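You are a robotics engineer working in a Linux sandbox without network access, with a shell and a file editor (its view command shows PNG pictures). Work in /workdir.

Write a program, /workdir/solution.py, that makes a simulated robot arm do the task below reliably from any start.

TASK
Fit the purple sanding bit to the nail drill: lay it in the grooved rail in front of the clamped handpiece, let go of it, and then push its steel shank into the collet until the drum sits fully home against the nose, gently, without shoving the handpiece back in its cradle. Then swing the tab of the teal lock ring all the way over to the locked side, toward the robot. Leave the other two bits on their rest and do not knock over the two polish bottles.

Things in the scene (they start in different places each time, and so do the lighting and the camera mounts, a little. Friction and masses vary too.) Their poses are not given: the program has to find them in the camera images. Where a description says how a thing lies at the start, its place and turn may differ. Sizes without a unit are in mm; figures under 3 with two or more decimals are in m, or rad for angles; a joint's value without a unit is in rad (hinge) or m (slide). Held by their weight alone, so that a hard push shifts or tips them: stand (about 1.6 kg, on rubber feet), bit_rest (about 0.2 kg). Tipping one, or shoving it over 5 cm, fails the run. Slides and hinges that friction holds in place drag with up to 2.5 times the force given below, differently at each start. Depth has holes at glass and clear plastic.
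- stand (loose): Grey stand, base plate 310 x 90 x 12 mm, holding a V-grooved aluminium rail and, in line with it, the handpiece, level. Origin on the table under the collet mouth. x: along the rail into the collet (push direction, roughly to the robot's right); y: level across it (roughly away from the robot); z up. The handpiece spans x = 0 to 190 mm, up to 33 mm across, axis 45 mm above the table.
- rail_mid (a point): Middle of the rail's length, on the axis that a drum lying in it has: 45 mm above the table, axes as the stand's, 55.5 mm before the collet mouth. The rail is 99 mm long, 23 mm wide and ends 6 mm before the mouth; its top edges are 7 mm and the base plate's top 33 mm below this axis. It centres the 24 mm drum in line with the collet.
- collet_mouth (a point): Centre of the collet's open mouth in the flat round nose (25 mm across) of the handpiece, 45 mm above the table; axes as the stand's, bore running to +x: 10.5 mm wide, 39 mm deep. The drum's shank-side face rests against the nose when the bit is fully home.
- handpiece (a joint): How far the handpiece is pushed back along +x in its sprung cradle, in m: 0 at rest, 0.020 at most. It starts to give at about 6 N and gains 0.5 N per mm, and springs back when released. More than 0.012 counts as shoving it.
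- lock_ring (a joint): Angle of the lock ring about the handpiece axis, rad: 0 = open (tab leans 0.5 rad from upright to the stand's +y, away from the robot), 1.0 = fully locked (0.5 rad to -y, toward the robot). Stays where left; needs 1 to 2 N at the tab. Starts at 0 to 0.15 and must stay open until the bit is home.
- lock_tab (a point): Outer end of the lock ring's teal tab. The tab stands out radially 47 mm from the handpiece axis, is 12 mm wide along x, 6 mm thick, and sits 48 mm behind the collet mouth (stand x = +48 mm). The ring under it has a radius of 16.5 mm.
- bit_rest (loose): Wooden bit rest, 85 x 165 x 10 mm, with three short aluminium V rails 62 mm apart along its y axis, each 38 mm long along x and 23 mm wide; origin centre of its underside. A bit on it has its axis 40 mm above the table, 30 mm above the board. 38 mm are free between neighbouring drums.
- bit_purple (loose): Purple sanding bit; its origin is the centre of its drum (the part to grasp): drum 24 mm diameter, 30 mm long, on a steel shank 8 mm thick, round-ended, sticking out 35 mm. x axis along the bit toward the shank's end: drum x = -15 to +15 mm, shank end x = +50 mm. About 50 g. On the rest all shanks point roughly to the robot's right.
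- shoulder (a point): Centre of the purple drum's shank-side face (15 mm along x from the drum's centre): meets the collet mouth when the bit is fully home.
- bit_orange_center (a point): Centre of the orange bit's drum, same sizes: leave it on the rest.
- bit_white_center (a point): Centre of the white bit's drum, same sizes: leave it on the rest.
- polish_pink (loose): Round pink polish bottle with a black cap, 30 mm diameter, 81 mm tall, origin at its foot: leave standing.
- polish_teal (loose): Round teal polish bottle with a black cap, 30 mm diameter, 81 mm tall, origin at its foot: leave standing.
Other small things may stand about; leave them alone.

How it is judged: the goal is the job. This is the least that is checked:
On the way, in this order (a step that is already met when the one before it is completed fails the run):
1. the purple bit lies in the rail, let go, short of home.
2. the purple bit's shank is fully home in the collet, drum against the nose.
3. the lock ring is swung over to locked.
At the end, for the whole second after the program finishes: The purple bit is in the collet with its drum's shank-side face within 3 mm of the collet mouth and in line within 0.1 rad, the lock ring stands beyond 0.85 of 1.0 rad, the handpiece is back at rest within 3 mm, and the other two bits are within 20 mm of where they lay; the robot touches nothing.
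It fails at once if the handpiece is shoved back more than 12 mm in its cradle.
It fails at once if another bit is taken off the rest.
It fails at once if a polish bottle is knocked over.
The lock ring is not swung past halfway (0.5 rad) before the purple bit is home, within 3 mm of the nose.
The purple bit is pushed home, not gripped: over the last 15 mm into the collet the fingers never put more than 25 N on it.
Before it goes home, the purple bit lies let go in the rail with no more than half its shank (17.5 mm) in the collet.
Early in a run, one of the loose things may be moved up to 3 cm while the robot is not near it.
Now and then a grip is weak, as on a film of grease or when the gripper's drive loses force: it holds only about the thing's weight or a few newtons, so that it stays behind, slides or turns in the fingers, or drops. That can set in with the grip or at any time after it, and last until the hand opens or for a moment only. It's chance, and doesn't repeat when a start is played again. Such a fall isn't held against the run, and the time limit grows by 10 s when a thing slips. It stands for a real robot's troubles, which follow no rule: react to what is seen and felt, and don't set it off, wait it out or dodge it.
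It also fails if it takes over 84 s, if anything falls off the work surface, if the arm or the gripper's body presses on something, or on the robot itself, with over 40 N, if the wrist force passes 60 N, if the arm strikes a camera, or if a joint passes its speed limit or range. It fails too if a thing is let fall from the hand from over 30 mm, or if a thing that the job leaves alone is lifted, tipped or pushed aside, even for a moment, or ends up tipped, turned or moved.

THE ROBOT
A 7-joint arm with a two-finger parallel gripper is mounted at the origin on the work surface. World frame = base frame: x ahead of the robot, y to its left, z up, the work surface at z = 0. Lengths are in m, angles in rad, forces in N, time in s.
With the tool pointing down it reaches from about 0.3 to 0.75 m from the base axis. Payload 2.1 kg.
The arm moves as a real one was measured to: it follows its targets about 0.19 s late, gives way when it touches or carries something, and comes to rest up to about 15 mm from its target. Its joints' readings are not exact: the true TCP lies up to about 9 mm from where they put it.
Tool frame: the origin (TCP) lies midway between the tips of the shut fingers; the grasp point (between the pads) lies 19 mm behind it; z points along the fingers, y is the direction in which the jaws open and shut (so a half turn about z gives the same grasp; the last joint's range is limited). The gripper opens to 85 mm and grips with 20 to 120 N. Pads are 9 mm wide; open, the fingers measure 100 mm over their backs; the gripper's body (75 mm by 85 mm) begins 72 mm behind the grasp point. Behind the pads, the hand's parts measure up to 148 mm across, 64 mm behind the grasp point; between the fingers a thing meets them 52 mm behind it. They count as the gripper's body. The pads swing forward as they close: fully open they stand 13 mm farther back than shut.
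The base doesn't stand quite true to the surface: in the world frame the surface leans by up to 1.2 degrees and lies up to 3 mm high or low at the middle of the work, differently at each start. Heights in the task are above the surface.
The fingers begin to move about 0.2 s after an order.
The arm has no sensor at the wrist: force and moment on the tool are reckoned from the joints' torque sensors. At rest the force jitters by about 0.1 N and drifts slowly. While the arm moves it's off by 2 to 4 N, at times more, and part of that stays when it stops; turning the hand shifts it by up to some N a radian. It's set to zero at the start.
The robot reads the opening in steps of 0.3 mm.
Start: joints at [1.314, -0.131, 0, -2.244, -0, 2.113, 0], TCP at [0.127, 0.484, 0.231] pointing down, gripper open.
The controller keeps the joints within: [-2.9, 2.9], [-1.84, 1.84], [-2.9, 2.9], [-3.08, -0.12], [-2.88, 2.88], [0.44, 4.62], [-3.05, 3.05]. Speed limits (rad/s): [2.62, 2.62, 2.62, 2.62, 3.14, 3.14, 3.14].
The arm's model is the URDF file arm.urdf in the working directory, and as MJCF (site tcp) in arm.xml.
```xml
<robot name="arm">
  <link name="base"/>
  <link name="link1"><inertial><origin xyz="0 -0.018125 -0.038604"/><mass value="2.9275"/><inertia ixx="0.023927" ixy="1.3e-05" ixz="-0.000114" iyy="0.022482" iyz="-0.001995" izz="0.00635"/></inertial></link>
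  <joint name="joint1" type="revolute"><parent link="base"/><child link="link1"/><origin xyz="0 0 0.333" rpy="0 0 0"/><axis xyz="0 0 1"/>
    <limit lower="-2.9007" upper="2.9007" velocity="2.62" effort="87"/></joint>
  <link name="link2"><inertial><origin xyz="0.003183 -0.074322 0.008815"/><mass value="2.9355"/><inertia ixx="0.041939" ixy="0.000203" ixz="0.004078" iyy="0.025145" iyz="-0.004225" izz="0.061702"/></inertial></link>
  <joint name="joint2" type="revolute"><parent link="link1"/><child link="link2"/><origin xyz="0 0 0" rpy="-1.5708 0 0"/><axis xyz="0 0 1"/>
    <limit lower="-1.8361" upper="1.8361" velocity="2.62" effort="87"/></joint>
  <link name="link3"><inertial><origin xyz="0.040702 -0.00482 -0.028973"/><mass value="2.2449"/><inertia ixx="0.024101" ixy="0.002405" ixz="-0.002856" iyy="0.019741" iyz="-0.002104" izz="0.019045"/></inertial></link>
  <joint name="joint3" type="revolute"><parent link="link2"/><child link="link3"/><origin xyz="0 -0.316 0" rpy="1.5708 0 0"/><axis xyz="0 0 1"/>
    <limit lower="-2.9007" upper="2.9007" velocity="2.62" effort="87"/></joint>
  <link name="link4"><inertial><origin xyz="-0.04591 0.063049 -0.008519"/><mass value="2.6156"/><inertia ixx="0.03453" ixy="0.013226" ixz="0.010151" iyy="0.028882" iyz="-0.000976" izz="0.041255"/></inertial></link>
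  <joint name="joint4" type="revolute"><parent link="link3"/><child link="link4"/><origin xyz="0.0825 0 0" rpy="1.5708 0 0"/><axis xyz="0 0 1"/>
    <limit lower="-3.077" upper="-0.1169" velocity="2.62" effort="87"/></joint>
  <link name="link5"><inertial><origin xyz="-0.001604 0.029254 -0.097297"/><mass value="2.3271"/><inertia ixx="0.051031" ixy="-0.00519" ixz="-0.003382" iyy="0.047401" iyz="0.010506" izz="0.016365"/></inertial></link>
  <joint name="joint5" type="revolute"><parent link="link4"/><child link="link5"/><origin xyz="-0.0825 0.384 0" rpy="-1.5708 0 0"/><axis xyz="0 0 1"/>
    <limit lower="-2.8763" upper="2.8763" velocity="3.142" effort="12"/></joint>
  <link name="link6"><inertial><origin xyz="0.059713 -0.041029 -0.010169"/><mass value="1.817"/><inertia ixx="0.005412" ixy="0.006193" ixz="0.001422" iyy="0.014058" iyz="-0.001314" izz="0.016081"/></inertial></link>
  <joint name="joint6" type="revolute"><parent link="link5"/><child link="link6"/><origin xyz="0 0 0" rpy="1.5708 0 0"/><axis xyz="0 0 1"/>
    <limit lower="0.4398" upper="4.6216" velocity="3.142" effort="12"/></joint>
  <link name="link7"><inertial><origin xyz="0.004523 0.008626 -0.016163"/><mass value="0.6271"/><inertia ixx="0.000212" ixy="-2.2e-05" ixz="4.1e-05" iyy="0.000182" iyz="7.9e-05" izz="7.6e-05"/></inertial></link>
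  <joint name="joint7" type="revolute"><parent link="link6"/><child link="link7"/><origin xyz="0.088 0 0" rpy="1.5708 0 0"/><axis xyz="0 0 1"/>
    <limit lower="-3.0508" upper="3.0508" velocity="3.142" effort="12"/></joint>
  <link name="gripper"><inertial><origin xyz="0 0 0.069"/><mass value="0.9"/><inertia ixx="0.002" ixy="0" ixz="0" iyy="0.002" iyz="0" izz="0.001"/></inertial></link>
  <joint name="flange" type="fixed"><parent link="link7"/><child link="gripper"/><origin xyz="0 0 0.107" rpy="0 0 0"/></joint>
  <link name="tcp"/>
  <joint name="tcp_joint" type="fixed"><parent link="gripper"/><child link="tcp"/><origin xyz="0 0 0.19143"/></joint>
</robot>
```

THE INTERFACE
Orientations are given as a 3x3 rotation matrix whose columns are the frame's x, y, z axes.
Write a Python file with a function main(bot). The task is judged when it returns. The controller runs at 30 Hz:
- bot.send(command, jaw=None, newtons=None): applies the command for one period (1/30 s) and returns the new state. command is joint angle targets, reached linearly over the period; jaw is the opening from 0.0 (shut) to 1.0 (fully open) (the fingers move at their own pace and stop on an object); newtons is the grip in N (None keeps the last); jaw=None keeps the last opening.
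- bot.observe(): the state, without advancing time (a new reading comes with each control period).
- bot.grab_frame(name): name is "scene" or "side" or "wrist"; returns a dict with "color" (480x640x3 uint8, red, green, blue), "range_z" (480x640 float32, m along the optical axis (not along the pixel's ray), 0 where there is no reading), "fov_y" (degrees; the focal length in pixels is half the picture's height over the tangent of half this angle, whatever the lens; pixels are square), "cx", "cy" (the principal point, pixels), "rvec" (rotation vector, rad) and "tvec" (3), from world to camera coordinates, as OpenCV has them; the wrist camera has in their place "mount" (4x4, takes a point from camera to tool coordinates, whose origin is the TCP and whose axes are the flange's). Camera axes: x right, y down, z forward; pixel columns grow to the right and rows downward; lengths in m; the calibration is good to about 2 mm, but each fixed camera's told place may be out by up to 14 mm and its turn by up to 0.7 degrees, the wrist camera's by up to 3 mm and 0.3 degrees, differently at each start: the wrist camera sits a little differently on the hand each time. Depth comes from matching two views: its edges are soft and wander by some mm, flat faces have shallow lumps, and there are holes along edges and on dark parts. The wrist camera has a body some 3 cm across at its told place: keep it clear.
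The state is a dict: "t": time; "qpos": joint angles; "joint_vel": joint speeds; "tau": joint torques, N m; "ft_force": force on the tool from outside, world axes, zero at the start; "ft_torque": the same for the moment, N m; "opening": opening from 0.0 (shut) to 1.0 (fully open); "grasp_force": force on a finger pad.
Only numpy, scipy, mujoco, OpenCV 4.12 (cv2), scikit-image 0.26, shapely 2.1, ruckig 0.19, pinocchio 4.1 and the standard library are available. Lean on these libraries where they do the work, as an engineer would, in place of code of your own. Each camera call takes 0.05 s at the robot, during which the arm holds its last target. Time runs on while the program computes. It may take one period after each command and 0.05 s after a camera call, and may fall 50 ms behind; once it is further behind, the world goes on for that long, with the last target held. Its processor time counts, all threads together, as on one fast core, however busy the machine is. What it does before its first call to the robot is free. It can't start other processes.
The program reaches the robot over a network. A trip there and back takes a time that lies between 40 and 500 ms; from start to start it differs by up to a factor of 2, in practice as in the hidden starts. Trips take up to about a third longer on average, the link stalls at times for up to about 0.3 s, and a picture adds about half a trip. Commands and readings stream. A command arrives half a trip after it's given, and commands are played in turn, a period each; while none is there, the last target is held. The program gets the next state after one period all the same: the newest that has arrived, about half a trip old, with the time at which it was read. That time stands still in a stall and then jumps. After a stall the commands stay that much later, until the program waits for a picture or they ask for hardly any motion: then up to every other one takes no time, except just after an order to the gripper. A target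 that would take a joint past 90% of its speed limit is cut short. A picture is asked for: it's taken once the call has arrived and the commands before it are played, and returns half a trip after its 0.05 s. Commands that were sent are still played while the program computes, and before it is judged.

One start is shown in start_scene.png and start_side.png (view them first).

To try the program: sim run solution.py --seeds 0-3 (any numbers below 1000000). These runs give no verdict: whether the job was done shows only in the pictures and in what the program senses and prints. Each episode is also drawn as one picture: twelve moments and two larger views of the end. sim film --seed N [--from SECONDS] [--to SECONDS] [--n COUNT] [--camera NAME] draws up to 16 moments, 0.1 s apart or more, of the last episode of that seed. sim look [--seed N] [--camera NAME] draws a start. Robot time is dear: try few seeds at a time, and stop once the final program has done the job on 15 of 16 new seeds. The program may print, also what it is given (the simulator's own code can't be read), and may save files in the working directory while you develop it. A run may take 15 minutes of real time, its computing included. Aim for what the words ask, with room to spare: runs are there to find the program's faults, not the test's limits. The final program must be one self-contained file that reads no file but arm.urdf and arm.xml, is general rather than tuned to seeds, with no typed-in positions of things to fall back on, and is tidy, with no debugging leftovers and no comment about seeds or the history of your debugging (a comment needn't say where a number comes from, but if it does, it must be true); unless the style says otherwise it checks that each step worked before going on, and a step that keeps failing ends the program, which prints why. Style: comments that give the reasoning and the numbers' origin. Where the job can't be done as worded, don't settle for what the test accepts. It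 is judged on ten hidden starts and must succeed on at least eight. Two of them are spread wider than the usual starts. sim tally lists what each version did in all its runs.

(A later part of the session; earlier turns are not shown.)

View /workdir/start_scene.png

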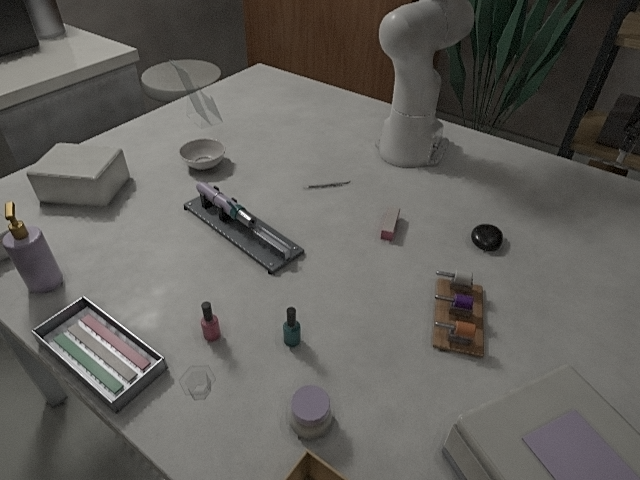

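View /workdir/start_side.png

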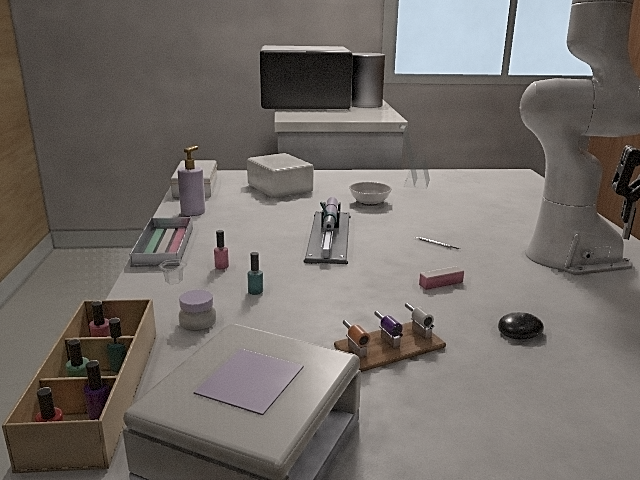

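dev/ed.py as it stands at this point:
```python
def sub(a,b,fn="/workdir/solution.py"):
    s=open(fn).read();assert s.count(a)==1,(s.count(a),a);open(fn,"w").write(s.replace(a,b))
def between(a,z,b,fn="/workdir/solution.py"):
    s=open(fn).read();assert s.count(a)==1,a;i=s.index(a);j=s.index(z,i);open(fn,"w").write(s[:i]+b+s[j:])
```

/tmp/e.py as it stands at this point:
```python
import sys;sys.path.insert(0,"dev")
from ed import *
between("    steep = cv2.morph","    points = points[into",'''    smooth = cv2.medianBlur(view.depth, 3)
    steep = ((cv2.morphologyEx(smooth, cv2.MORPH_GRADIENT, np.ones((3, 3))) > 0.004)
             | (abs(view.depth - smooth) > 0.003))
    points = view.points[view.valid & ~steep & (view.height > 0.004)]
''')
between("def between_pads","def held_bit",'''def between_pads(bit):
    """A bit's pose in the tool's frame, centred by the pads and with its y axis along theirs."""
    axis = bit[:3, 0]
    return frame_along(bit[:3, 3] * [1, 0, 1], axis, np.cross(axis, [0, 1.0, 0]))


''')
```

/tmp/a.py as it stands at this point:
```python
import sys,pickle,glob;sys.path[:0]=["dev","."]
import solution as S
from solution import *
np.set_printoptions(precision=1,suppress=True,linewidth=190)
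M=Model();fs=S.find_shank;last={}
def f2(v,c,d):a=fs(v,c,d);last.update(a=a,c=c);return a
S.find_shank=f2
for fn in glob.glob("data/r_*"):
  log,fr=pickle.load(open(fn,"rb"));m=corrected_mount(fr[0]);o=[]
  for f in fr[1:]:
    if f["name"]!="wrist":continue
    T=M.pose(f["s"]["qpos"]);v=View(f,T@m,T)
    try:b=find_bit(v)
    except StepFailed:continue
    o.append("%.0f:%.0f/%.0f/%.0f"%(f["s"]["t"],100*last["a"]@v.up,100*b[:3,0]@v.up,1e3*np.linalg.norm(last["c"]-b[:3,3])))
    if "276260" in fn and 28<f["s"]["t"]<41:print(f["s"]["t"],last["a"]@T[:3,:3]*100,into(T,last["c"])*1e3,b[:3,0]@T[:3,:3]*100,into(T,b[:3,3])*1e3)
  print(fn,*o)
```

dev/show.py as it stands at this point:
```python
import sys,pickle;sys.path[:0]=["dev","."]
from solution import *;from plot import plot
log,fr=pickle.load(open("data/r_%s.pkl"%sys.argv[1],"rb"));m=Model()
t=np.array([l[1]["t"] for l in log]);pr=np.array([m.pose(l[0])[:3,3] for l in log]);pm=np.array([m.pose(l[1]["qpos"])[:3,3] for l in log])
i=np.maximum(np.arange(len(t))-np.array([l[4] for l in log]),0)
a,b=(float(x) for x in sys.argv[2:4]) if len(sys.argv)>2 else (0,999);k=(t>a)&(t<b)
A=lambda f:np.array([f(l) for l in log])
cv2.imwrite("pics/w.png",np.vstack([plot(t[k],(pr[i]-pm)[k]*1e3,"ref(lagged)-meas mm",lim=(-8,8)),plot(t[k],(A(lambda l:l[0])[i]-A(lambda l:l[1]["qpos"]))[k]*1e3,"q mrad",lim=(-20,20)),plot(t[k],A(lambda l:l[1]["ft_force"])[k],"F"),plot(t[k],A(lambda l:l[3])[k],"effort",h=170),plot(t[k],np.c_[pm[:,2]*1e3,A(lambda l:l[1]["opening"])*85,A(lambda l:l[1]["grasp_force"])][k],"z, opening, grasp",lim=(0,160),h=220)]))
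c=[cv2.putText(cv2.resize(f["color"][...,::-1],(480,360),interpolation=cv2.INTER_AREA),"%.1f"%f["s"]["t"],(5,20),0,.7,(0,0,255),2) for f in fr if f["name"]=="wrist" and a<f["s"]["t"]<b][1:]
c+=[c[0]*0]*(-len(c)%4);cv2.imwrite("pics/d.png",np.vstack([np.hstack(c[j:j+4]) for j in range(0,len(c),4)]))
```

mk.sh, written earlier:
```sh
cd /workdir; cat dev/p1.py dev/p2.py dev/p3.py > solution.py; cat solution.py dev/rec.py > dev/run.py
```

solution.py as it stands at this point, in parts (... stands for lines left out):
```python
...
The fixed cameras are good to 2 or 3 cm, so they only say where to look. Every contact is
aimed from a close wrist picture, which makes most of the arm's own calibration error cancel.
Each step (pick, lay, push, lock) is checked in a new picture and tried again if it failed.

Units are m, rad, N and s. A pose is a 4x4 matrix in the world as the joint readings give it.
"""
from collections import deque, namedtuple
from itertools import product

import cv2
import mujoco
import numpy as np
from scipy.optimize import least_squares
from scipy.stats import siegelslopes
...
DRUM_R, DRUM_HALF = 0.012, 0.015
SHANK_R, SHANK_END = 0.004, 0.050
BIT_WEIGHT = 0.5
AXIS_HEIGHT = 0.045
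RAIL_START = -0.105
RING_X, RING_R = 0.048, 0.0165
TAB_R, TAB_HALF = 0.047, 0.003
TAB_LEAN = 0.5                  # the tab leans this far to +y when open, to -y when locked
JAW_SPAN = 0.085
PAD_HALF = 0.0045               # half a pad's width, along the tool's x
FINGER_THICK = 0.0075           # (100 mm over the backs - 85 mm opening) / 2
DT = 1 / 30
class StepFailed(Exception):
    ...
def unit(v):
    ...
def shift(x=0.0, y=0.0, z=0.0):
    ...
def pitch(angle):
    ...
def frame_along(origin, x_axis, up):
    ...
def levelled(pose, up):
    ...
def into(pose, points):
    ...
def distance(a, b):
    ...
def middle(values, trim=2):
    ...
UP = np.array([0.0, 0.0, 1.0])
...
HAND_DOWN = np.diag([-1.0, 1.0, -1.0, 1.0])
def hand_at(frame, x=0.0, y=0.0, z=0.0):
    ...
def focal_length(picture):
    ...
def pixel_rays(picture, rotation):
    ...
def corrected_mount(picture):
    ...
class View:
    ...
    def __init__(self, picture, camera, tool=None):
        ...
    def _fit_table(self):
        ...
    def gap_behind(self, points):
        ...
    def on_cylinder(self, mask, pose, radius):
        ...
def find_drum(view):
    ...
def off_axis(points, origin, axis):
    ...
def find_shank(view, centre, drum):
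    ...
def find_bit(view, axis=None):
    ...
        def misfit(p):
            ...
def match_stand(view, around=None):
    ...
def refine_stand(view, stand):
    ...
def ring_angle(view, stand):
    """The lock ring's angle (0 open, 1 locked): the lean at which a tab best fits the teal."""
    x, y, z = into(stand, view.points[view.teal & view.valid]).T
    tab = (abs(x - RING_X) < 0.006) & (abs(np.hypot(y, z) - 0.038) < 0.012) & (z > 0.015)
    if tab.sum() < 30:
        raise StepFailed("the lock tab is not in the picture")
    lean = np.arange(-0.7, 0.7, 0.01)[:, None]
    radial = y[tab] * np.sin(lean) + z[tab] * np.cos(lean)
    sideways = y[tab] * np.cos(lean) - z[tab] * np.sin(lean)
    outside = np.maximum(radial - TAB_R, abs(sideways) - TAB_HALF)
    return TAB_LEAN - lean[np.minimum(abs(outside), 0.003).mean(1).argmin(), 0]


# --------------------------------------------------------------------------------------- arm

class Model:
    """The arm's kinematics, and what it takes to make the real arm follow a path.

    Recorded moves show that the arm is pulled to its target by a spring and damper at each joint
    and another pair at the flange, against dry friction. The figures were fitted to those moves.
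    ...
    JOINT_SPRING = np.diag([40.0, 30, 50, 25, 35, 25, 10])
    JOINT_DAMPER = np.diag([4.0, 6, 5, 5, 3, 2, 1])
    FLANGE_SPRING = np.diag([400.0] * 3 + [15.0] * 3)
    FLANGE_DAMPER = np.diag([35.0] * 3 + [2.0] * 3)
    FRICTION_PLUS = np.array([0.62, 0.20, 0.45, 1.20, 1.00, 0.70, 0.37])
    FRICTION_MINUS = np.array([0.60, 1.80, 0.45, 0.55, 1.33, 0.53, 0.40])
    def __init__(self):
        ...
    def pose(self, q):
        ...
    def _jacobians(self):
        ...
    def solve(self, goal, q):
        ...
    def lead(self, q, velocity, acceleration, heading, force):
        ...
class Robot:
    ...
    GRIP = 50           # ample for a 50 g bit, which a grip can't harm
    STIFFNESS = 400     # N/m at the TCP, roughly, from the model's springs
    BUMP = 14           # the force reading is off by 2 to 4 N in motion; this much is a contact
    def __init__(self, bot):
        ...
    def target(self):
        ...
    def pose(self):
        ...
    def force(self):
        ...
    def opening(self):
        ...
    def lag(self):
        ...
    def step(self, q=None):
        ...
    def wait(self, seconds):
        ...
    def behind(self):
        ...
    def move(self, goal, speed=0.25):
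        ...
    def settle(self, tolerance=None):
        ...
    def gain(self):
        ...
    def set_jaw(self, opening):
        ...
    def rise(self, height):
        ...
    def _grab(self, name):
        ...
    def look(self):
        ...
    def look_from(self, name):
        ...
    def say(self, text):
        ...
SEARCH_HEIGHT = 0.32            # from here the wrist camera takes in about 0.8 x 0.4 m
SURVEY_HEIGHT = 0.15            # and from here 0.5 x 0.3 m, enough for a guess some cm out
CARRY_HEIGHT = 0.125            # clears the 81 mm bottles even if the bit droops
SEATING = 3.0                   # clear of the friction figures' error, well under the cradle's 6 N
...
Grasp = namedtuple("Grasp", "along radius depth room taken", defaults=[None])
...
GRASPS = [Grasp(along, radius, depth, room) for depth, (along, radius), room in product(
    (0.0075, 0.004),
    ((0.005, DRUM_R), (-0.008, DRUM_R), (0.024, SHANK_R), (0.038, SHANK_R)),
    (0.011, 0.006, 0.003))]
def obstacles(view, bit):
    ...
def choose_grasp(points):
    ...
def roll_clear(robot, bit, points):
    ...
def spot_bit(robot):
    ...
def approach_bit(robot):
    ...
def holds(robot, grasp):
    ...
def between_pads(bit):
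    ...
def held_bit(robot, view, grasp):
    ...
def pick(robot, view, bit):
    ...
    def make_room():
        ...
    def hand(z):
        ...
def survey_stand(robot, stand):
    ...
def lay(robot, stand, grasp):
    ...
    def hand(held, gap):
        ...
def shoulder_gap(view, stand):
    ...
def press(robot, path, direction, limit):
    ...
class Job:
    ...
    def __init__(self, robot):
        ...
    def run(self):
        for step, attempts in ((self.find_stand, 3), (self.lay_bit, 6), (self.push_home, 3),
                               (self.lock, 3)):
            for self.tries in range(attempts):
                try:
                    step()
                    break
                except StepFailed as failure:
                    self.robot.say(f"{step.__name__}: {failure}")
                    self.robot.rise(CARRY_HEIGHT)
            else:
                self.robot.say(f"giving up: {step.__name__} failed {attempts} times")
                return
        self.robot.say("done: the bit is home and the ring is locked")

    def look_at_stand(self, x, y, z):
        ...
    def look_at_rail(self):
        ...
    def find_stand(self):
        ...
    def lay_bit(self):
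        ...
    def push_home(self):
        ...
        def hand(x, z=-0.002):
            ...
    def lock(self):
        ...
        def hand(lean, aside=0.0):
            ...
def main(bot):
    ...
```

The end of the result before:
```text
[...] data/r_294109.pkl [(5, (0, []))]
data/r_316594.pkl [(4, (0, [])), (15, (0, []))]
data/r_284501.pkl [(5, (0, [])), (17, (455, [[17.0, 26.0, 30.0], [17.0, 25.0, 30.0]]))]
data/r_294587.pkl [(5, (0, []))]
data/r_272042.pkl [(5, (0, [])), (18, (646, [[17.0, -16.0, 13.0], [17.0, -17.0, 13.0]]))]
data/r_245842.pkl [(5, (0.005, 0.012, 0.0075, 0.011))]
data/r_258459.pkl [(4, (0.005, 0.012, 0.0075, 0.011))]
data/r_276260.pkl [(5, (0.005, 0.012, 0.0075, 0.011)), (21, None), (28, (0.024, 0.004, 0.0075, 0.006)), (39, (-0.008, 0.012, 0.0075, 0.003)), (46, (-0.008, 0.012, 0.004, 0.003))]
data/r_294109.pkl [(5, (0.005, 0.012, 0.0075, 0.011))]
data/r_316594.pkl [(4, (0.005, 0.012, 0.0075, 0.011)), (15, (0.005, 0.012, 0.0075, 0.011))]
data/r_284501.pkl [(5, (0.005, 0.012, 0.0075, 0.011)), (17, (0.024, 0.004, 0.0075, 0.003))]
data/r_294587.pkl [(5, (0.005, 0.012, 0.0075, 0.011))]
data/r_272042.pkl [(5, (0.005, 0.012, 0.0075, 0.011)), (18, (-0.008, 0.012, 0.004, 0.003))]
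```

```bash
cd /workdir; cat > /tmp/e.py <<'E'
import sys;sys.path.insert(0,"dev")
from ed import *
sub('''                try:
                    step()
''','''                try:
                    if self.tries:
                        self.robot.rise(CARRY_HEIGHT)
                    step()
''')
sub('''{failure}")
                    self.robot.rise(CARRY_HEIGHT)
''','''{failure}")
''')
E
python /tmp/e.py; sh dev/mk.sh; python - <<'E'
e=open("dev/edge.py").read();open("dev/edge.py","w").write(open("solution.py").read()+"\n\n"+e[e.index("_lay = lay"):])
E
sim run dev/edge.py --seeds 0; sed -n '/-- task$/,$p' solution.py; awk 'length>104' solution.py
```

```text
seed 0: ran (59.86 s, 0.62 s of it while the program computed)
  peaks (forces smoothed over 0.04 s; joint_speed as a share of its limit): {'wrist_N': 8.19, 'joint_speed': 0.47}
  printed:
     16.2 s  lay_bit: TEST: put down against the plate
     23.1 s  lay_bit: the fingers had no room around the bit
     39.2 s  the bit lies in the rail
     47.9 s  the bit is home (gap -0.6 mm, pushed with 3.9 N)
     58.4 s  the ring is locked (at 1.01 rad, pushed with 5.9 N)
     58.4 s  done: the bit is home and the ring is locked
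    rec 276260
seed 0 drawn, picture: /workdir/pics/film_17_0.png
1 run
# -------------------------------------------------------------------------------------- task

SEARCH_HEIGHT = 0.32            # from here the wrist camera takes in about 0.8 x 0.4 m
SURVEY_HEIGHT = 0.15            # and from here 0.5 x 0.3 m, enough for a guess some cm out
CARRY_HEIGHT = 0.125            # clears the 81 mm bottles even if the bit droops
SEATING = 3.0                   # clear of the friction figures' error, well under the cradle's 6 N

# Where the pads take the bit: `along` its axis, on a part of this `radius`, with the TCP `depth`
# below the axis, coming down with `room` between each pad and the bit. Once made, `taken` is the
# bit's pose in the tool's frame as the fingers closed.
Grasp = namedtuple("Grasp", "along radius depth room taken", defaults=[None])
# In order of preference. The first lies toward the shank, which draws the centre of mass that
# way, and brings the fingertips about level with a rail's top edges. The others, down to a
# pinch of the shank, are for a bit that has fallen close to something.
GRASPS = [Grasp(along, radius, depth, room) for depth, (along, radius), room in product(
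    (0.0075, 0.004),
    ((0.005, DRUM_R), (-0.008, DRUM_R), (0.024, SHANK_R), (0.038, SHANK_R)),
    (0.011, 0.006, 0.003))]


def obstacles(view, bit):
    """Points on everything but the table, the hand and the bit, in the bit's levelled frame."""
    # Soft depth edges put points in mid-air; they are known by their steep slope.
    smooth = cv2.medianBlur(view.depth, 3)
    steep = ((cv2.morphologyEx(smooth, cv2.MORPH_GRADIENT, np.ones((3, 3))) > 0.004)
             | (abs(view.depth - smooth) > 0.003))
    points = view.points[view.valid & ~steep & (view.height > 0.004)]
    points = points[into(view.tool, points)[:, 2] > 0.005]
    x, y, z = into(bit, points).T
    girth = np.where(x < DRUM_HALF + 0.003, DRUM_R, SHANK_R) + 0.003
    own = (x > -DRUM_HALF - 0.003) & (x < SHANK_END + 0.003) & (abs(y) < girth) & (abs(z) < girth)
    return into(levelled(bit, view.up), points[~own])


def choose_grasp(points):
    """The first grasp that leaves the hand clear of these obstacle points, or None."""
    x, y, z = points.T
    for grasp in GRASPS:
        # The hand's half length and half width by height above the tips, 2 mm oversize: fingers,
        # tapered as the wrist camera shows them, then the linkage, then the body.
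        above_tips, back = z + grasp.depth, grasp.radius + grasp.room + FINGER_THICK + 0.002
        heights = (0, 0.022, 0.050, 0.056, 0.085, 0.090)
        length = np.interp(above_tips, heights, (PAD_HALF + 0.002, 0.012, 0.012, 0.022, 0.022, 0.040))
        width = back + np.interp(above_tips, heights, (0, 0.007, 0.007, 0.020, 0.045, 0.045))
        inside = (above_tips > -0.001) & (abs(x - grasp.along) < length) & (abs(y) < width)
        if (inside & (abs(y) > grasp.radius + 0.003)).sum() < 12:
            return grasp
    return None


def roll_clear(robot, bit, points):
    """Roll a fallen bit away from what it lies against, with the shut fingertips on its drum."""
    x, y, z = points.T
    beside = (abs(y) < 0.03) & (x > -DRUM_HALF) & (x < SHANK_END) & (z > -0.008)
    away = -1 if np.sign(y[beside]).sum() > 0 else 1
    robot.set_jaw(0)
    robot.move(hand_at(bit, 0, -0.002 * away, DRUM_R + 0.01), speed=0.1)
    pressing = DRUM_R - 0.003                   # about 1 N through the arm's springs
    robot.move(hand_at(bit, 0, -0.002 * away, pressing), speed=0.02)
    robot.move(hand_at(bit, 0, 0.022 * away, pressing), speed=0.025)


def spot_bit(robot):
    """Roughly where the purple drum is, from the first camera that can see it."""
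    for name in ("scene", "side"):
        try:
            return find_drum(robot.look_from(name))[1]
        except StepFailed:
            continue
    robot.rise(SEARCH_HEIGHT)                   # hidden from both, it is probably under the hand
    return find_drum(robot.look())[1]


def approach_bit(robot):
    """Bring the wrist camera over the purple bit, wherever it lies; return the view and its pose."""
    robot.jaw = JAW_SPAN
    x, y, _ = spot_bit(robot)
    robot.move(hand_at(frame_along([x, y, SURVEY_HEIGHT], [0, -1, 0], UP), x=-0.02))
    view = robot.look()
    bit = find_bit(view)
    # Two looks must agree, since the bit may be rolling or its rest being moved.
    for _ in range(4):
        height = max(into(view.table, bit[:3, 3])[2], 0)
        robot.move(hand_at(levelled(bit, view.up), z=0.105 - height))
        view = robot.look()
        bit, before = find_bit(view), bit
        if distance(bit, before) < 0.006:
            return view, bit
    raise StepFailed("the purple bit does not lie still")


def holds(robot, grasp):
    """Whether the fingers have stopped on the bit. Gripping, they were seen to read 4 mm less."""
    return robot.jaw == 0 and -0.006 < robot.opening - 2 * grasp.radius < 0.003


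def between_pads(bit):
    """A bit's pose in the tool's frame, centred by the pads and with its y axis along theirs."""
    axis = bit[:3, 0]
    return frame_along(bit[:3, 3] * [1, 0, 1], axis, np.cross(axis, [0, 1.0, 0]))


def held_bit(robot, view, grasp):
    """The bit's pose in the tool's frame; fails if it is no longer between the pads."""
    if not holds(robot, grasp):
        raise StepFailed("the bit slipped out of the fingers")
    if grasp.radius == SHANK_R:                 # fingers this close together hide the drum
        return grasp.taken
    return between_pads(np.linalg.inv(view.tool) @ find_bit(view))


def pick(robot, view, bit):
    """Grasp the bit and check that it comes along; return the grasp used."""
    points = obstacles(view, bit)

    def make_room():
        if into(view.table, bit[:3, 3])[2] < 0.03:      # lower than any rail holds it: it has fallen
            roll_clear(robot, levelled(bit, view.up), points)

    grasp = choose_grasp(points)
    if grasp is None:
        make_room()
        raise StepFailed("the fingers had no room around the bit")
    robot.jaw = 2 * (grasp.radius + grasp.room)
    # A fallen bit may have rolled to the edge of the arm's reach. Leaning keeps the wrist, 0.3 m
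    # above the TCP, within it; beyond 0.12 rad a fingertip would touch the table.
    reach = np.hypot(*bit[:2, 3])
    lean = np.clip((np.clip(reach, 0.335, 0.75) - reach) / 0.3, -0.12, 0.12)
    up = unit(view.up + lean * np.r_[bit[:2, 3] / reach, 0])

    def hand(z):
        return hand_at(levelled(bit @ shift(grasp.along), up), z=z)

    # A last look from just above the drum: the estimate drifts 0.3 mm per cm of descent.
    robot.move(hand(DRUM_R + 0.008), speed=0.1)
    bit, before = find_bit(robot.look()), bit
    if distance(bit, before) > 0.008:
        raise StepFailed("the purple bit moved")
    robot.move(hand(-grasp.depth), speed=0.03)
    robot.settle(0.001)
    if np.linalg.norm(robot.behind()) > 0.003:
        robot.move(hand(DRUM_R + 0.015), speed=0.05)
        make_room()
        raise StepFailed("the fingers did not get down beside the bit")
    grasped_at = robot.target
    grasp = grasp._replace(taken=between_pads(np.linalg.inv(robot.pose) @ bit))
    robot.set_jaw(0)
    try:
        if not holds(robot, grasp):
            raise StepFailed(f"the fingers closed to {robot.opening * 1e3:.0f} mm, not on the bit")
        # Try the grip on a lift so short that a slipping bit is still between the pads.
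        robot.payload = BIT_WEIGHT
        robot.move(shift(z=0.0055) @ grasped_at, speed=0.012)
        slip = held_bit(robot, robot.look(), grasp) - grasp.taken
        if slip[2, 3] > 0.0022 or abs(slip[2, 0]) > 0.15:
            raise StepFailed("the bit slid or turned in the fingers")
        if robot.state["grasp_force"] < robot.GRIP / 3:
            raise StepFailed(f"the grip is weak ({robot.state['grasp_force']:.0f} N)")
    except StepFailed:
        if holds(robot, grasp):
            robot.move(grasped_at, speed=0.012)
        robot.payload = 0
        robot.set_jaw(2 * (grasp.radius + grasp.room))
        raise
    return grasp


def survey_stand(robot, stand):
    """Find the stand from above, starting from a guess that may be some cm out."""
    for _ in range(3):
        # 25 mm to the side puts the camera over the axis and a held bit out of its way.
        goal = hand_at(stand, -0.045, -0.025)
        goal[2, 3] = CARRY_HEIGHT
        robot.move(goal, speed=0.2)
        view = robot.look()
        stand, guess = match_stand(view, stand), stand
        try:
            return view, refine_stand(view, stand)
        except StepFailed:
            if distance(stand, guess) < 0.005:  # a better standpoint won't help
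                raise
    raise StepFailed("the stand can't be made out")


def lay(robot, stand, grasp):
    """Lay the held bit in the rail and let go; return the stand as seen from close by."""
    lay_x = -SHANK_END - 0.010                  # shank's end 10 mm short of the mouth

    def hand(held, gap):
        # If the bit has pitched in the fingers the hand leans to level it, up to the 0.55 rad
        # at which its body would come down to bottle height. What is left raises the drum, so
        # that the low end just touches: the shank has 10 mm to drop in the groove.
        droop = np.arctan2(held[2, 0], -held[0, 0])
        left = droop - np.clip(droop, -0.3, 0.55)
        lift = max(DRUM_HALF * abs(np.sin(left)), (SHANK_END - SHANK_R) * np.sin(left) - 0.010)
        return stand @ shift(lay_x, 0, lift + gap) @ pitch(left) @ np.linalg.inv(held)

    robot.rise(CARRY_HEIGHT)
    view, stand = survey_stand(robot, stand)
    robot.move(hand(held_bit(robot, view, grasp), 0.018), speed=0.08)
    view = robot.look()
    stand = refine_stand(view, stand)
    # The groove centres the drum over the last millimetre, which it is left to fall.
    robot.move(hand(held_bit(robot, view, grasp), 0.001), speed=0.025)
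    robot.settle(0.0015)
    robot.payload = 0
    robot.set_jaw(2 * grasp.radius + 0.016)
    robot.move(shift(z=0.035) @ robot.target, speed=0.06)
    return stand


def shoulder_gap(view, stand):
    """How far the drum's face is from the nose, or None if the bit is not lying in the rail."""
    try:
        x, y, z = into(stand, find_bit(view, stand[:3, 0])[:3, 3])
    except StepFailed:
        return None
    return -DRUM_HALF - x if np.hypot(y, z) < 0.004 and RAIL_START < x < 0 else None


def press(robot, path, direction, limit):
    """Push something to its stop with the shut fingertips; return the force applied at the end.

    The path ends a few mm past the stop, which bounds the travel whatever the force. The arm is a
    soft spring, so a load holds it back, and an integral of the error builds up the force needed.
    That force is known to about 1 N, better than the moving arm's force reading, so the stop is
    told by it: SEATING more than it took to get near. `limit` ends the push anywhere.
    """
    free_force = robot.force
    lengths = np.cumsum([0] + [distance(a, b) for a, b in zip(path, path[1:])])
    corners = np.array([pose[:3, 3] for pose in path])
    pose, done, applied, enough = path[0].copy(), 0.0, 0.0, limit
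    for elapsed in np.arange(DT, 10, DT):
        # Readings are a lag old, so slow from 20 to 6 mm/s toward the end.
        speed = min(0.02, 0.06 * elapsed, 0.006 + 1.2 * (lengths[-1] - done))
        done = min(lengths[-1], done + speed * DT)
        pose[:3, 3] = [np.interp(done, lengths, corner) for corner in corners.T]
        if not robot.step(robot.model.solve(pose, robot.q)):
            continue
        behind = robot.behind()
        effort = robot.effort + robot.gain * behind * DT
        along = effort @ direction
        across = np.clip(effort - along * direction, -4, 4)
        if done == lengths[-1]:
            along += 1.0 * DT                   # 1 N/s, so that a small error can't drag it out
        robot.effort = across + along * direction
        applied = along + robot.STIFFNESS * behind @ direction
        to_go = (corners[-1] - robot.pose[:3, 3]) @ direction
        if to_go > 0.008:
            enough = min(limit, max(applied, 0.5) + SEATING)
        if to_go < 0 or applied > enough or (free_force - robot.force) @ direction > limit + 2:
            break
    return applied


class Job:
    """The three steps. Each looks afresh at where things are, so it can simply be run again."""

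    def __init__(self, robot):
        self.robot = robot
        self.stand = None
        self.grasp = None
        self.tries = 0

    def run(self):
        for step, attempts in ((self.find_stand, 3), (self.lay_bit, 6), (self.push_home, 3),
                               (self.lock, 3)):
            for self.tries in range(attempts):
                try:
                    if self.tries:
                        self.robot.rise(CARRY_HEIGHT)
                    step()
                    break
                except StepFailed as failure:
                    self.robot.say(f"{step.__name__}: {failure}")
            else:
                self.robot.say(f"giving up: {step.__name__} failed {attempts} times")
                return
        self.robot.say("done: the bit is home and the ring is locked")

    def look_at_stand(self, x, y, z):
        """Look with the TCP at this place in the stand's frame, and update the stand's pose."""
        self.robot.move(hand_at(self.stand, x, y, z), speed=0.12)
        view = self.robot.look()
        self.stand = refine_stand(view, self.stand)
        return view

    def look_at_rail(self):
        """The view that holds the whole rail, the nose and the ring."""
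        return self.look_at_stand(-0.067, 0, 0.055)

    def find_stand(self):
        self.stand = levelled(match_stand(self.robot.look_from("scene")), UP)

    def lay_bit(self):
        robot = self.robot
        if self.grasp is None or not holds(robot, self.grasp):
            robot.payload = 0
            self.grasp = pick(robot, *approach_bit(robot))
        self.stand = lay(robot, self.stand, self.grasp)
        view = self.look_at_rail()
        if shoulder_gap(view, self.stand) is None or find_bit(view)[:3, 0] @ self.stand[:3, 0] < 0.9:
            raise StepFailed("the bit is not lying straight in the rail")
        robot.say("the bit lies in the rail")

    def push_home(self):
        robot = self.robot
        robot.jaw = 0
        gap = shoulder_gap(self.look_at_rail(), self.stand)
        if gap is None:
            self.lay_bit()
            raise StepFailed("the bit had left the rail and was laid in it again")

        def hand(x, z=-0.002):
            # The fingers thicken upward by 0.23 rad. Leaning back a little more than that makes
            # their tips bear on the drum at its axis, so the bit doesn't tip onto its shank.
            # They still pass nearly 4 mm above the rail's edges.
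            return self.stand @ shift(x, 0, z) @ pitch(-0.28) @ HAND_DOWN

        home = -2 * DRUM_HALF - PAD_HALF
        start = home - gap - 0.008
        robot.move(hand(start, DRUM_R + 0.008), speed=0.06)
        robot.move(hand(start), speed=0.04)
        robot.settle(0.001)
        # The first try stays under the 6 N at which the cradle gives; a stiff collet gets more.
        force = press(robot, [hand(start), hand(home + 0.004 + 0.001 * self.tries)],
                      self.stand[:3, 0], limit=5.5 + 2 * self.tries)
        reached = into(self.stand, robot.pose[:3, 3])[0]
        robot.move(hand(reached - 0.008, 0), speed=0.02)
        robot.move(hand(reached - 0.012, DRUM_R + 0.008), speed=0.06)
        gap = shoulder_gap(self.look_at_rail(), self.stand)
        if gap is None:
            raise StepFailed("the bit has left the rail")
        if gap > 0.001:
            raise StepFailed(f"the drum stopped {gap * 1e3:.1f} mm short, at {force:.1f} N")
        robot.say(f"the bit is home (gap {gap * 1e3:.1f} mm, pushed with {force:.1f} N)")

    def lock(self):
        robot = self.robot
        clear = TAB_R + 0.015
        robot.rise((self.stand @ shift(z=clear))[2, 3])
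        lean = TAB_LEAN - ring_angle(self.look_at_stand(RING_X - 0.02, 0.015, clear), self.stand)

        def hand(lean, aside=0.0):
            # A finger's back pushes the tab, overlapping its end by 8 mm: far out, where the ring
            # turns most easily. Up to upright the tab's corner bears on the finger; after that
            # the fingertip bears on the tab's face.
            overlap = 0.008
            radius, below = (TAB_R, overlap) if lean > 0 else (TAB_R - overlap, 0)
            y = radius * np.sin(lean) + TAB_HALF * np.cos(lean) + FINGER_THICK
            z = radius * np.cos(lean) - TAB_HALF * np.sin(lean) - below
            return hand_at(self.stand, RING_X, y + aside, z)

        start = hand(lean, aside=0.007)
        robot.move(hand_at(self.stand, *into(self.stand, start[:3, 3])[:2], clear - 0.005), speed=0.08)
        robot.move(start, speed=0.04)
        robot.settle(0.0015)
        # Aim 0.14 rad past the stop. Some 8 N at this height would begin to tip the stand.
        path = [start] + [hand(a) for a in np.linspace(lean, -TAB_LEAN - 0.14, 12)]
        force = press(robot, path, -self.stand[:3, 1], limit=6 + 0.75 * self.tries)
        _, y, z = into(self.stand, robot.pose[:3, 3])
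        robot.move(hand_at(self.stand, RING_X, y + 0.008, z + 0.003), speed=0.02)
        robot.move(hand_at(self.stand, RING_X, y + 0.008, clear), speed=0.08)
        view = self.look_at_stand(-0.04, -0.015, clear + 0.01)
        angle, gap = ring_angle(view, self.stand), shoulder_gap(view, self.stand)
        if angle < 0.94:
            raise StepFailed(f"the ring stopped at {angle:.2f} rad, at {force:.1f} N")
        if gap is None or gap > 0.002:
            raise StepFailed("the bit is no longer home")
        robot.say(f"the ring is locked (at {angle:.2f} rad, pushed with {force:.1f} N)")


def main(bot):
    cv2.setNumThreads(1)                        # every thread's time counts
    Job(Robot(bot)).run()
        """Periods from a command to the reading that shows it: measured to be about a picture's wait."""
        """One control period, toward q or holding still. False if a stalled link gave no new reading."""
        """A straight minimum-jerk move at this mean speed. It backs off and fails if it meets something."""
```

```bash
cd /workdir; cat > /tmp/e.py <<'E'
import sys;sys.path.insert(0,"dev")
from ed import *
sub('''    view = robot.look()
    stand = refine_stand(view, stand)
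''','''    view = robot.look()
    with suppress(StepFailed):                  # a leaning hand may not see the ring; the survey will do
        stand = refine_stand(view, stand)
''')
sub("from itertools","from contextlib import suppress\nfrom itertools")
sub("up to the 0.55 rad\n        # at which its body would come down to bottle height.","up to the 0.5 rad\n        # at which its body still clears bottles and tab.")
sub("np.clip(droop, -0.3, 0.55)","np.clip(droop, -0.5, 0.5)")
sub("limit=6 + 0.75 * self.tries","limit=5 + self.tries")
sub("against dry friction. The figures were fitted to those moves.","against dry friction. The springs and dampers below are round\n    figures that agree with those moves; the friction torques were measured in them.")
sub('Periods from a command to the reading that shows it: measured to be about a picture\'s wait.','Periods until a command shows in a reading: measured to be about a picture\'s wait.')
sub("One control period, toward q or holding still. False if a stalled link gave no new reading.","One control period, toward q or holding still. False if no new reading came.")
sub("A straight minimum-jerk move at this mean speed. It backs off and fails if it meets something.","A straight minimum-jerk move at this mean speed. It yields and fails on a contact.")
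sub("with suppress(StepFailed):                  # a","with suppress(StepFailed):      # a")
E
python /tmp/e.py; sh dev/mk.sh; sim run solution.py --seeds 100-105
```

```text
seed 100: ran (35.74 s, 0.27 s of it while the program computed)
  peaks (forces smoothed over 0.04 s; joint_speed as a share of its limit): {'wrist_N': 4.74, 'joint_speed': 0.49}
  printed:
     16.9 s  the bit lies in the rail
     25.1 s  the bit is home (gap -0.2 mm, pushed with 3.7 N)
     34.4 s  the ring is locked (at 0.99 rad, pushed with 5.1 N)
     34.4 s  done: the bit is home and the ring is locked
seed 101: ran (39.32 s, 0.26 s of it while the program computed)
  peaks (forces smoothed over 0.04 s; joint_speed as a share of its limit): {'wrist_N': 6.56, 'joint_speed': 0.49}
  printed:
     18.1 s  the bit lies in the rail
     26.9 s  the bit is home (gap -0.6 mm, pushed with 3.7 N)
     37.9 s  the ring is locked (at 1.00 rad, pushed with 5.0 N)
     37.9 s  done: the bit is home and the ring is locked
seed 102: ran (36.73 s, 0.23 s of it while the program computed)
  peaks (forces smoothed over 0.04 s; joint_speed as a share of its limit): {'wrist_N': 5.64, 'joint_speed': 0.5}
  printed:
     16.9 s  the bit lies in the rail
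     25.9 s  the bit is home (gap 1.0 mm, pushed with 3.7 N)
     35.3 s  the ring is locked (at 1.00 rad, pushed with 4.7 N)
     35.3 s  done: the bit is home and the ring is locked
seed 103: ran (37.6 s, 0.27 s of it while the program computed)
  peaks (forces smoothed over 0.04 s; joint_speed as a share of its limit): {'wrist_N': 6.9, 'joint_speed': 0.49}
  printed:
     17.0 s  the bit lies in the rail
     26.9 s  the bit is home (gap -0.3 mm, pushed with 5.7 N)
     36.2 s  the ring is locked (at 1.00 rad, pushed with 5.1 N)
     36.2 s  done: the bit is home and the ring is locked
seed 104: ran (36.53 s, 0.28 s of it while the program computed)
  peaks (forces smoothed over 0.04 s; joint_speed as a share of its limit): {'wrist_N': 6.26, 'joint_speed': 0.48}
  printed:
     16.5 s  the bit lies in the rail
     25.2 s  the bit is home (gap 0.3 mm, pushed with 4.3 N)
     35.1 s  the ring is locked (at 0.99 rad, pushed with 5.0 N)
     35.1 s  done: the bit is home and the ring is locked
seed 105: ran (36.91 s, 0.33 s of it while the program computed)
  peaks (forces smoothed over 0.04 s; joint_speed as a share of its limit): {'wrist_N': 6.24, 'joint_speed': 0.49}
  printed:
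     16.9 s  the bit lies in the rail
     25.7 s  the bit is home (gap -0.5 mm, pushed with 4.1 N)
     35.5 s  the ring is locked (at 1.00 rad, pushed with 4.9 N)
     35.5 s  done: the bit is home and the ring is locked
seed 100 drawn, picture: /workdir/pics/film_23_100.png
seed 101 drawn, picture: /workdir/pics/film_23_101.png
seed 102 drawn, picture: /workdir/pics/film_23_102.png
seed 103 drawn, picture: /workdir/pics/film_23_103.png
seed 104 drawn, picture: /workdir/pics/film_23_104.png
seed 105 drawn, picture: /workdir/pics/film_23_105.png
6 run
```

```bash
cd /workdir; cat > dev/ends.py <<'E'
import cv2,sys,numpy as np
c=[cv2.putText(cv2.resize(cv2.imread(f)[735:945,255:365],None,fx=2.9,fy=2.9,interpolation=cv2.INTER_CUBIC),f.split("_")[-1][:-4],(5,25),0,.8,(0,0,255),2) for f in sys.argv[1:]]
c+=[c[0]*0]*(-len(c)%6);cv2.imwrite("pics/ends.png",np.vstack([np.hstack(c[j:j+6]) for j in range(0,len(c),6)]))
E
python dev/ends.py pics/film_23_10?.png; sim run dev/run.py --seeds 102 | tee /tmp/o; k=$(awk '/rec /{print $2}' /tmp/o); python dev/replay.py $k | cut -c1-220; python dev/show.py $k 16 40
```

View /workdir/pics/ends.png

View /workdir/pics/w.png

```text
seed 102: ran (45.41 s, 0.6 s of it while the program computed)
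  peaks (forces smoothed over 0.04 s; joint_speed as a share of its limit): {'wrist_N': 7.11, 'joint_speed': 0.49}
  printed:
     17.3 s  the bit lies in the rail
     26.5 s  push_home: the drum stopped 1.0 mm short, at 4.2 N
     34.4 s  the bit is home (gap 1.0 mm, pushed with 7.6 N)
     43.9 s  the ring is locked (at 1.00 rad, pushed with 5.1 N)
     43.9 s  done: the bit is home and the ring is locked
    rec 261006
seed 102 drawn, picture: /workdir/pics/film_24_102.png
1 run
mount fix [ 1.4 -0.8 -4. ] lag 9
  3.5 open 85.1 v 0.001 bit [559.3 202.9  41.5] h 40.1 tool [-19.   12.  108.9] ax [-99.7   7.    1.2]
  4.6 open 85.1 v 0.003 bit [558.1 202.3  41.6] h 40.2 tool [ 1.2 -1.8 62.8] ax [-100.     0.8    0.3]
  5.7 open 46.0 v 0.001 bit [557.1 202.5  41.7] h 40.1 tool [ 6.  -1.  18.8] ax [-100.     1.     0.5]
  9.4 open 20.3 v 0.000 bit [556.9 202.6  46.8] h 45.0 tool [ 5.  -0.7 -7.3] ax [-100.    -1.1    0.5]
 12.3 open 20.3 v 0.001 bit [422.8 -55.2 132.9] h 135.1 tool [ 4.9 -1.2 -7.3] ax [-100.    -1.2    0.2] | stand [ 432.2 -110.8   42.8] yaw -1.678 ringL 17.4 nose 99.0 ang 0.03 drum [-54.6 -14.   90.2]
 13.9 open 20.3 v 0.001 bit [437.7 -51.1  61.9] h 63.8 tool [ 5.1 -1.1 -7.3] ax [-100.    -1.7    0.3] | stand [ 431.4 -109.8   42.8] yaw -1.671 ringL 17.6 nose 99.0 ang 0.05 drum [-59.1   0.6  18.8]
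 17.3 open 40.0 v 0.001 bit [439.2 -50.3  44. ] h 45.8 tool [-8.   1.3 56. ] ax [-100.    -0.7    1. ] | stand [ 432.3 -110.4   42.9] yaw -1.680 ringL 17.7 nose 99.0 ang 0.03 drum [-60.4   0.3   0.9]
 18.3 open 0.0 v 0.000 bit [439.3 -50.3  43.8] h 45.6 tool [-7.7  1.7 55.1] ax [-100.     1.3    0.3] | stand [ 432.3 -110.4   42.9] yaw -1.678 ringL 17.7 nose 99.0 ang 0.03 drum [-60.4   0.5   0.6]
 26.5 open 0.0 v 0.001 bit [434.3 -96.1  44.6] h 46.7 tool [-52.8   0.2  53.2] ax [-97.5   4.6 -21.8] | stand [ 432.2 -110.4   42.9] yaw -1.679 ringL 17.6 nose 99.0 ang 0.03 drum [-16.    0.4   0.7]
 27.9 open 0.0 v 0.001 bit [434.1 -96.   44.6] h 46.6 tool [-52.2   0.5  52.1] ax [-97.5  -0.6 -22.1] | stand [ 432.1 -110.3   42.9] yaw -1.679 ringL 17.6 nose 99.0 ang 0.02 drum [-16.    0.5   0.7]
 34.4 open 0.0 v 0.001 bit [434.2 -96.2  44.7] h 46.7 tool [-52.8   0.4  53.2] ax [-97.4   4.1 -22.4] | stand [ 432.3 -110.5   42.9] yaw -1.678 ringL 17.6 nose 99.0 ang 0.03 drum [-16.    0.3   0.7]
 36.1 open 0.0 v 0.001 the purple bit is not in the picture | stand [ 430.6 -112.4   41.8] yaw -1.680 ringL 17.5 nose 99.0 ang 0.03 | the purple bit is not in the picture
 43.9 open 0.0 v 0.001 bit [434.  -96.4  44.4] h 46.5 tool [-24.9  16.7  69.7] ax [-97.3   0.2 -23.3] | stand [ 431.7 -110.7   42.9] yaw -1.676 ringL 17.5 nose 99.0 ang 1.00 drum [-15.7   0.8   0.6]
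```

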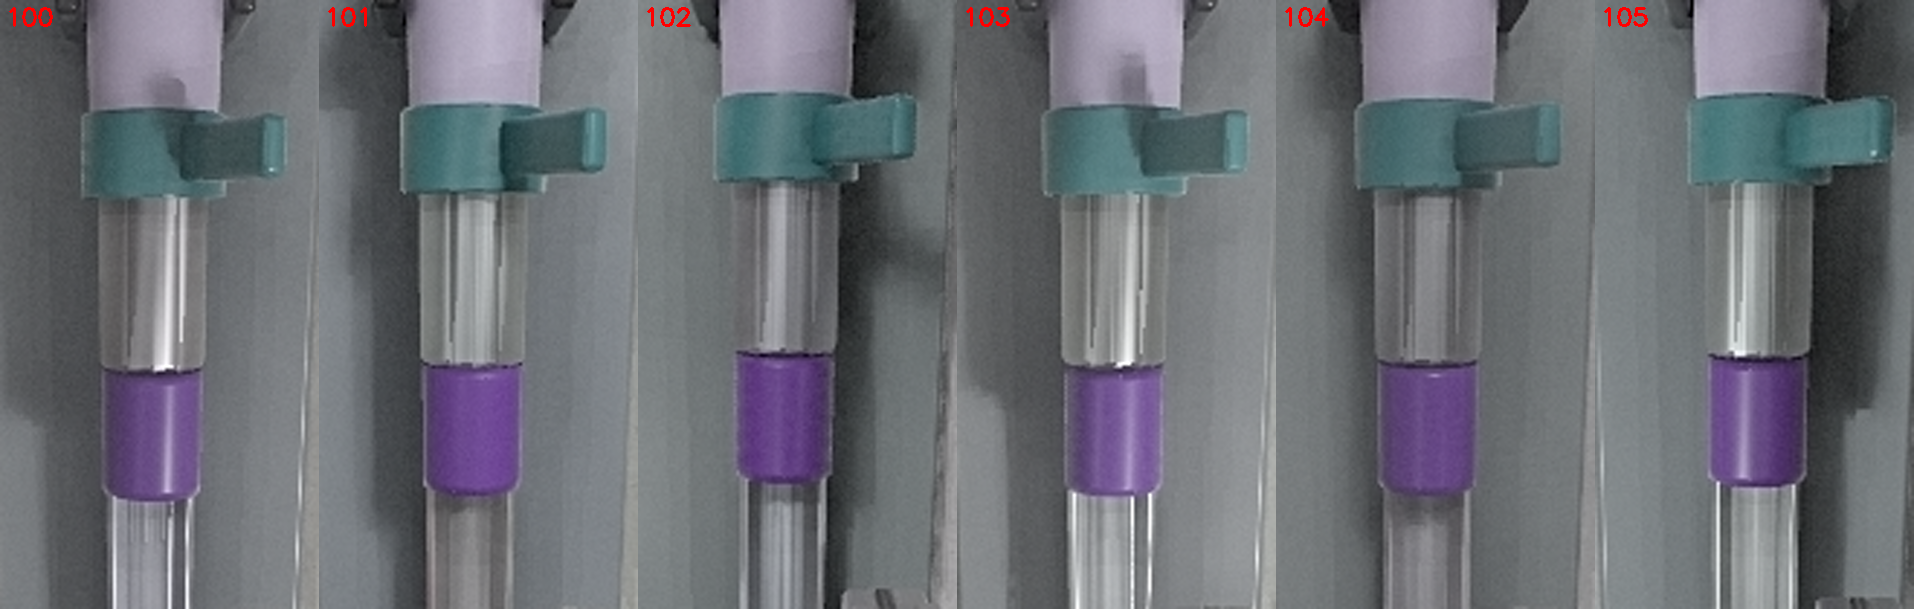

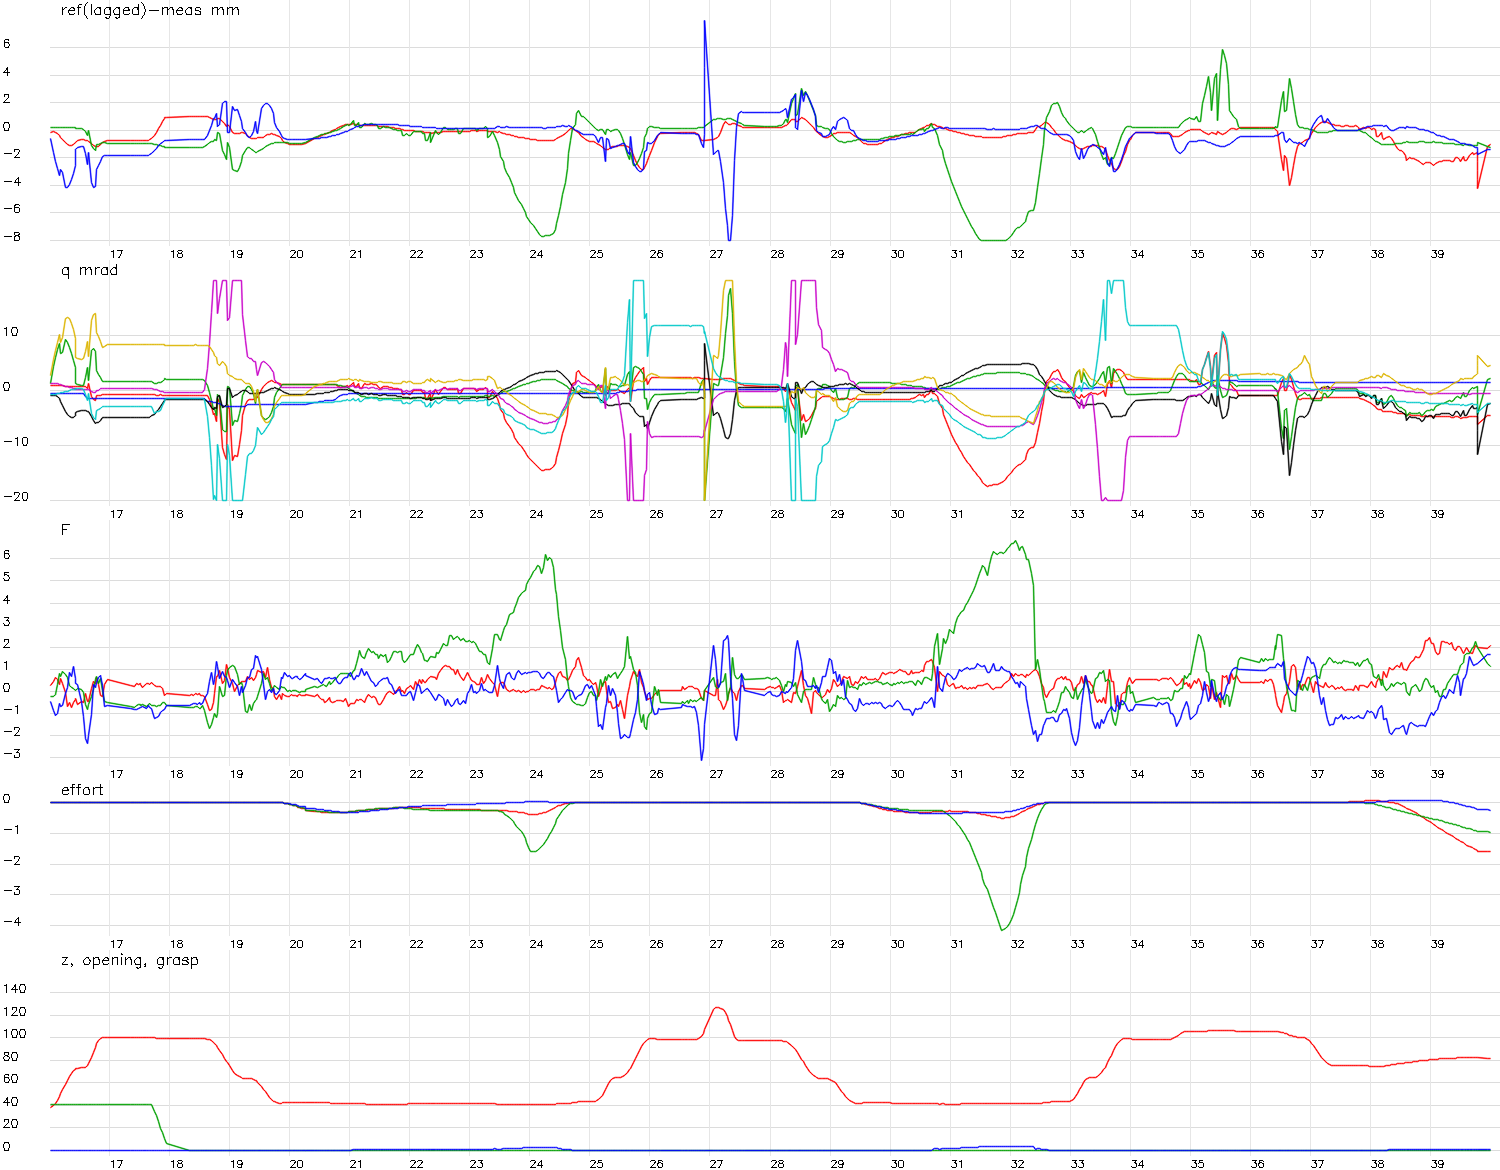

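```bash
cd /workdir; cat > /tmp/a.py <<'E'
import sys,pickle,glob;sys.path[:0]=["dev","."]
from solution import *
np.set_printoptions(precision=2,suppress=True,linewidth=190)
M=Model()
for fn in glob.glob("data/r_*"):
  log,fr=pickle.load(open(fn,"rb"));m=corrected_mount(fr[0]);sp=[];sp2=[];le=[]
  w=[f for f in fr if f["name"]=="wrist"]
  for f in w[:3]:
    mount, depth = f["mount"], f["range_z"]
    x, y, z = (pixel_rays(f, mount[:3, :3]) * depth[..., None] + mount[:3, 3])[depth > 0].T
    pads = (abs(z + 0.044) < 0.008) & (abs(abs(y) - 0.048) < 0.012) & (abs(x) < 0.015)
    a,b=np.percentile(y[pads&(y>0)], 8),np.percentile(y[pads&(y<0)], 85);sp.append(a-b)
    for _ in range(3):a=y[pads&(abs(y-a)<.0008)].mean();b=y[pads&(abs(y-b)<.0008)].mean()
    sp2.append(a-b)
  v=[View(f,M.pose(f["s"]["qpos"])@m,M.pose(f["s"]["qpos"])) for f in (w[1],w[3],w[-3],w[-1])]
  p=find_bit(v[1])[:3,3];sc=(into(v[0].table,p)[2]-into(v[1].table,p)[2])/(v[0].eye[2]-v[1].eye[2])
  st=refine_stand(v[2],v[2].tool@HAND_DOWN@shift(.065,0,-.05))
  print(fn,np.array(sp)*1e3,np.array(sp2)*1e3,"fix",(m-mount)[:3,3]*1e3,"scale%% %.2f"%(sc*100),"gap %.2f"%(1e3*shoulder_gap(v[2],st)),"%.2f"%(1e3*shoulder_gap(v[3],refine_stand(v[3],st))))
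E
python /tmp/a.py
```

```text
data/r_245842.pkl [85.34 85.24 85.37] [85.58 85.44 85.62] fix [ 1.53 -0.28 -2.22] scale% -0.82 gap -0.93 -0.42
data/r_261006.pkl [86.26 86.01 86.17] [86.44 86.19 86.34] fix [ 1.44 -0.75 -4.  ] scale% 0.38 gap 0.99 0.73
data/r_258459.pkl [85.   85.21 85.1 ] [85.28 85.5  85.33] fix [-0.08 -2.34  0.29] scale% -0.49 gap 1.06 1.14
data/r_276260.pkl [85.99 85.87 85.84] [86.28 86.11 86.11] fix [-1.05  0.64 -0.38] scale% -0.21 gap -0.58 -0.62
data/r_294109.pkl [85.76 85.69 85.64] [86.04 85.93 85.8 ] fix [-1.51  0.06 -0.89] scale% -0.24 gap -0.02 -0.14
data/r_316594.pkl [85.57 85.82 85.57] [85.84 86.04 85.81] fix [ 2.79  0.58 -1.32] scale% 0.05 gap -0.54 -0.42
data/r_284501.pkl [85.51 85.31 85.8 ] [85.72 85.5  86.06] fix [ 0.65 -0.95  0.02] scale% 0.15 gap -0.38 -0.18
data/r_294587.pkl [85.47 85.75 85.83] [85.66 86.04 86.07] fix [ 0.65 -0.11  0.45] scale% 0.29 gap -0.26 -0.16
data/r_272042.pkl [85.11 85.18 85.09] [85.35 85.43 85.29] fix [0.59 0.49 1.87] scale% -0.19 gap -0.91 -0.83
```

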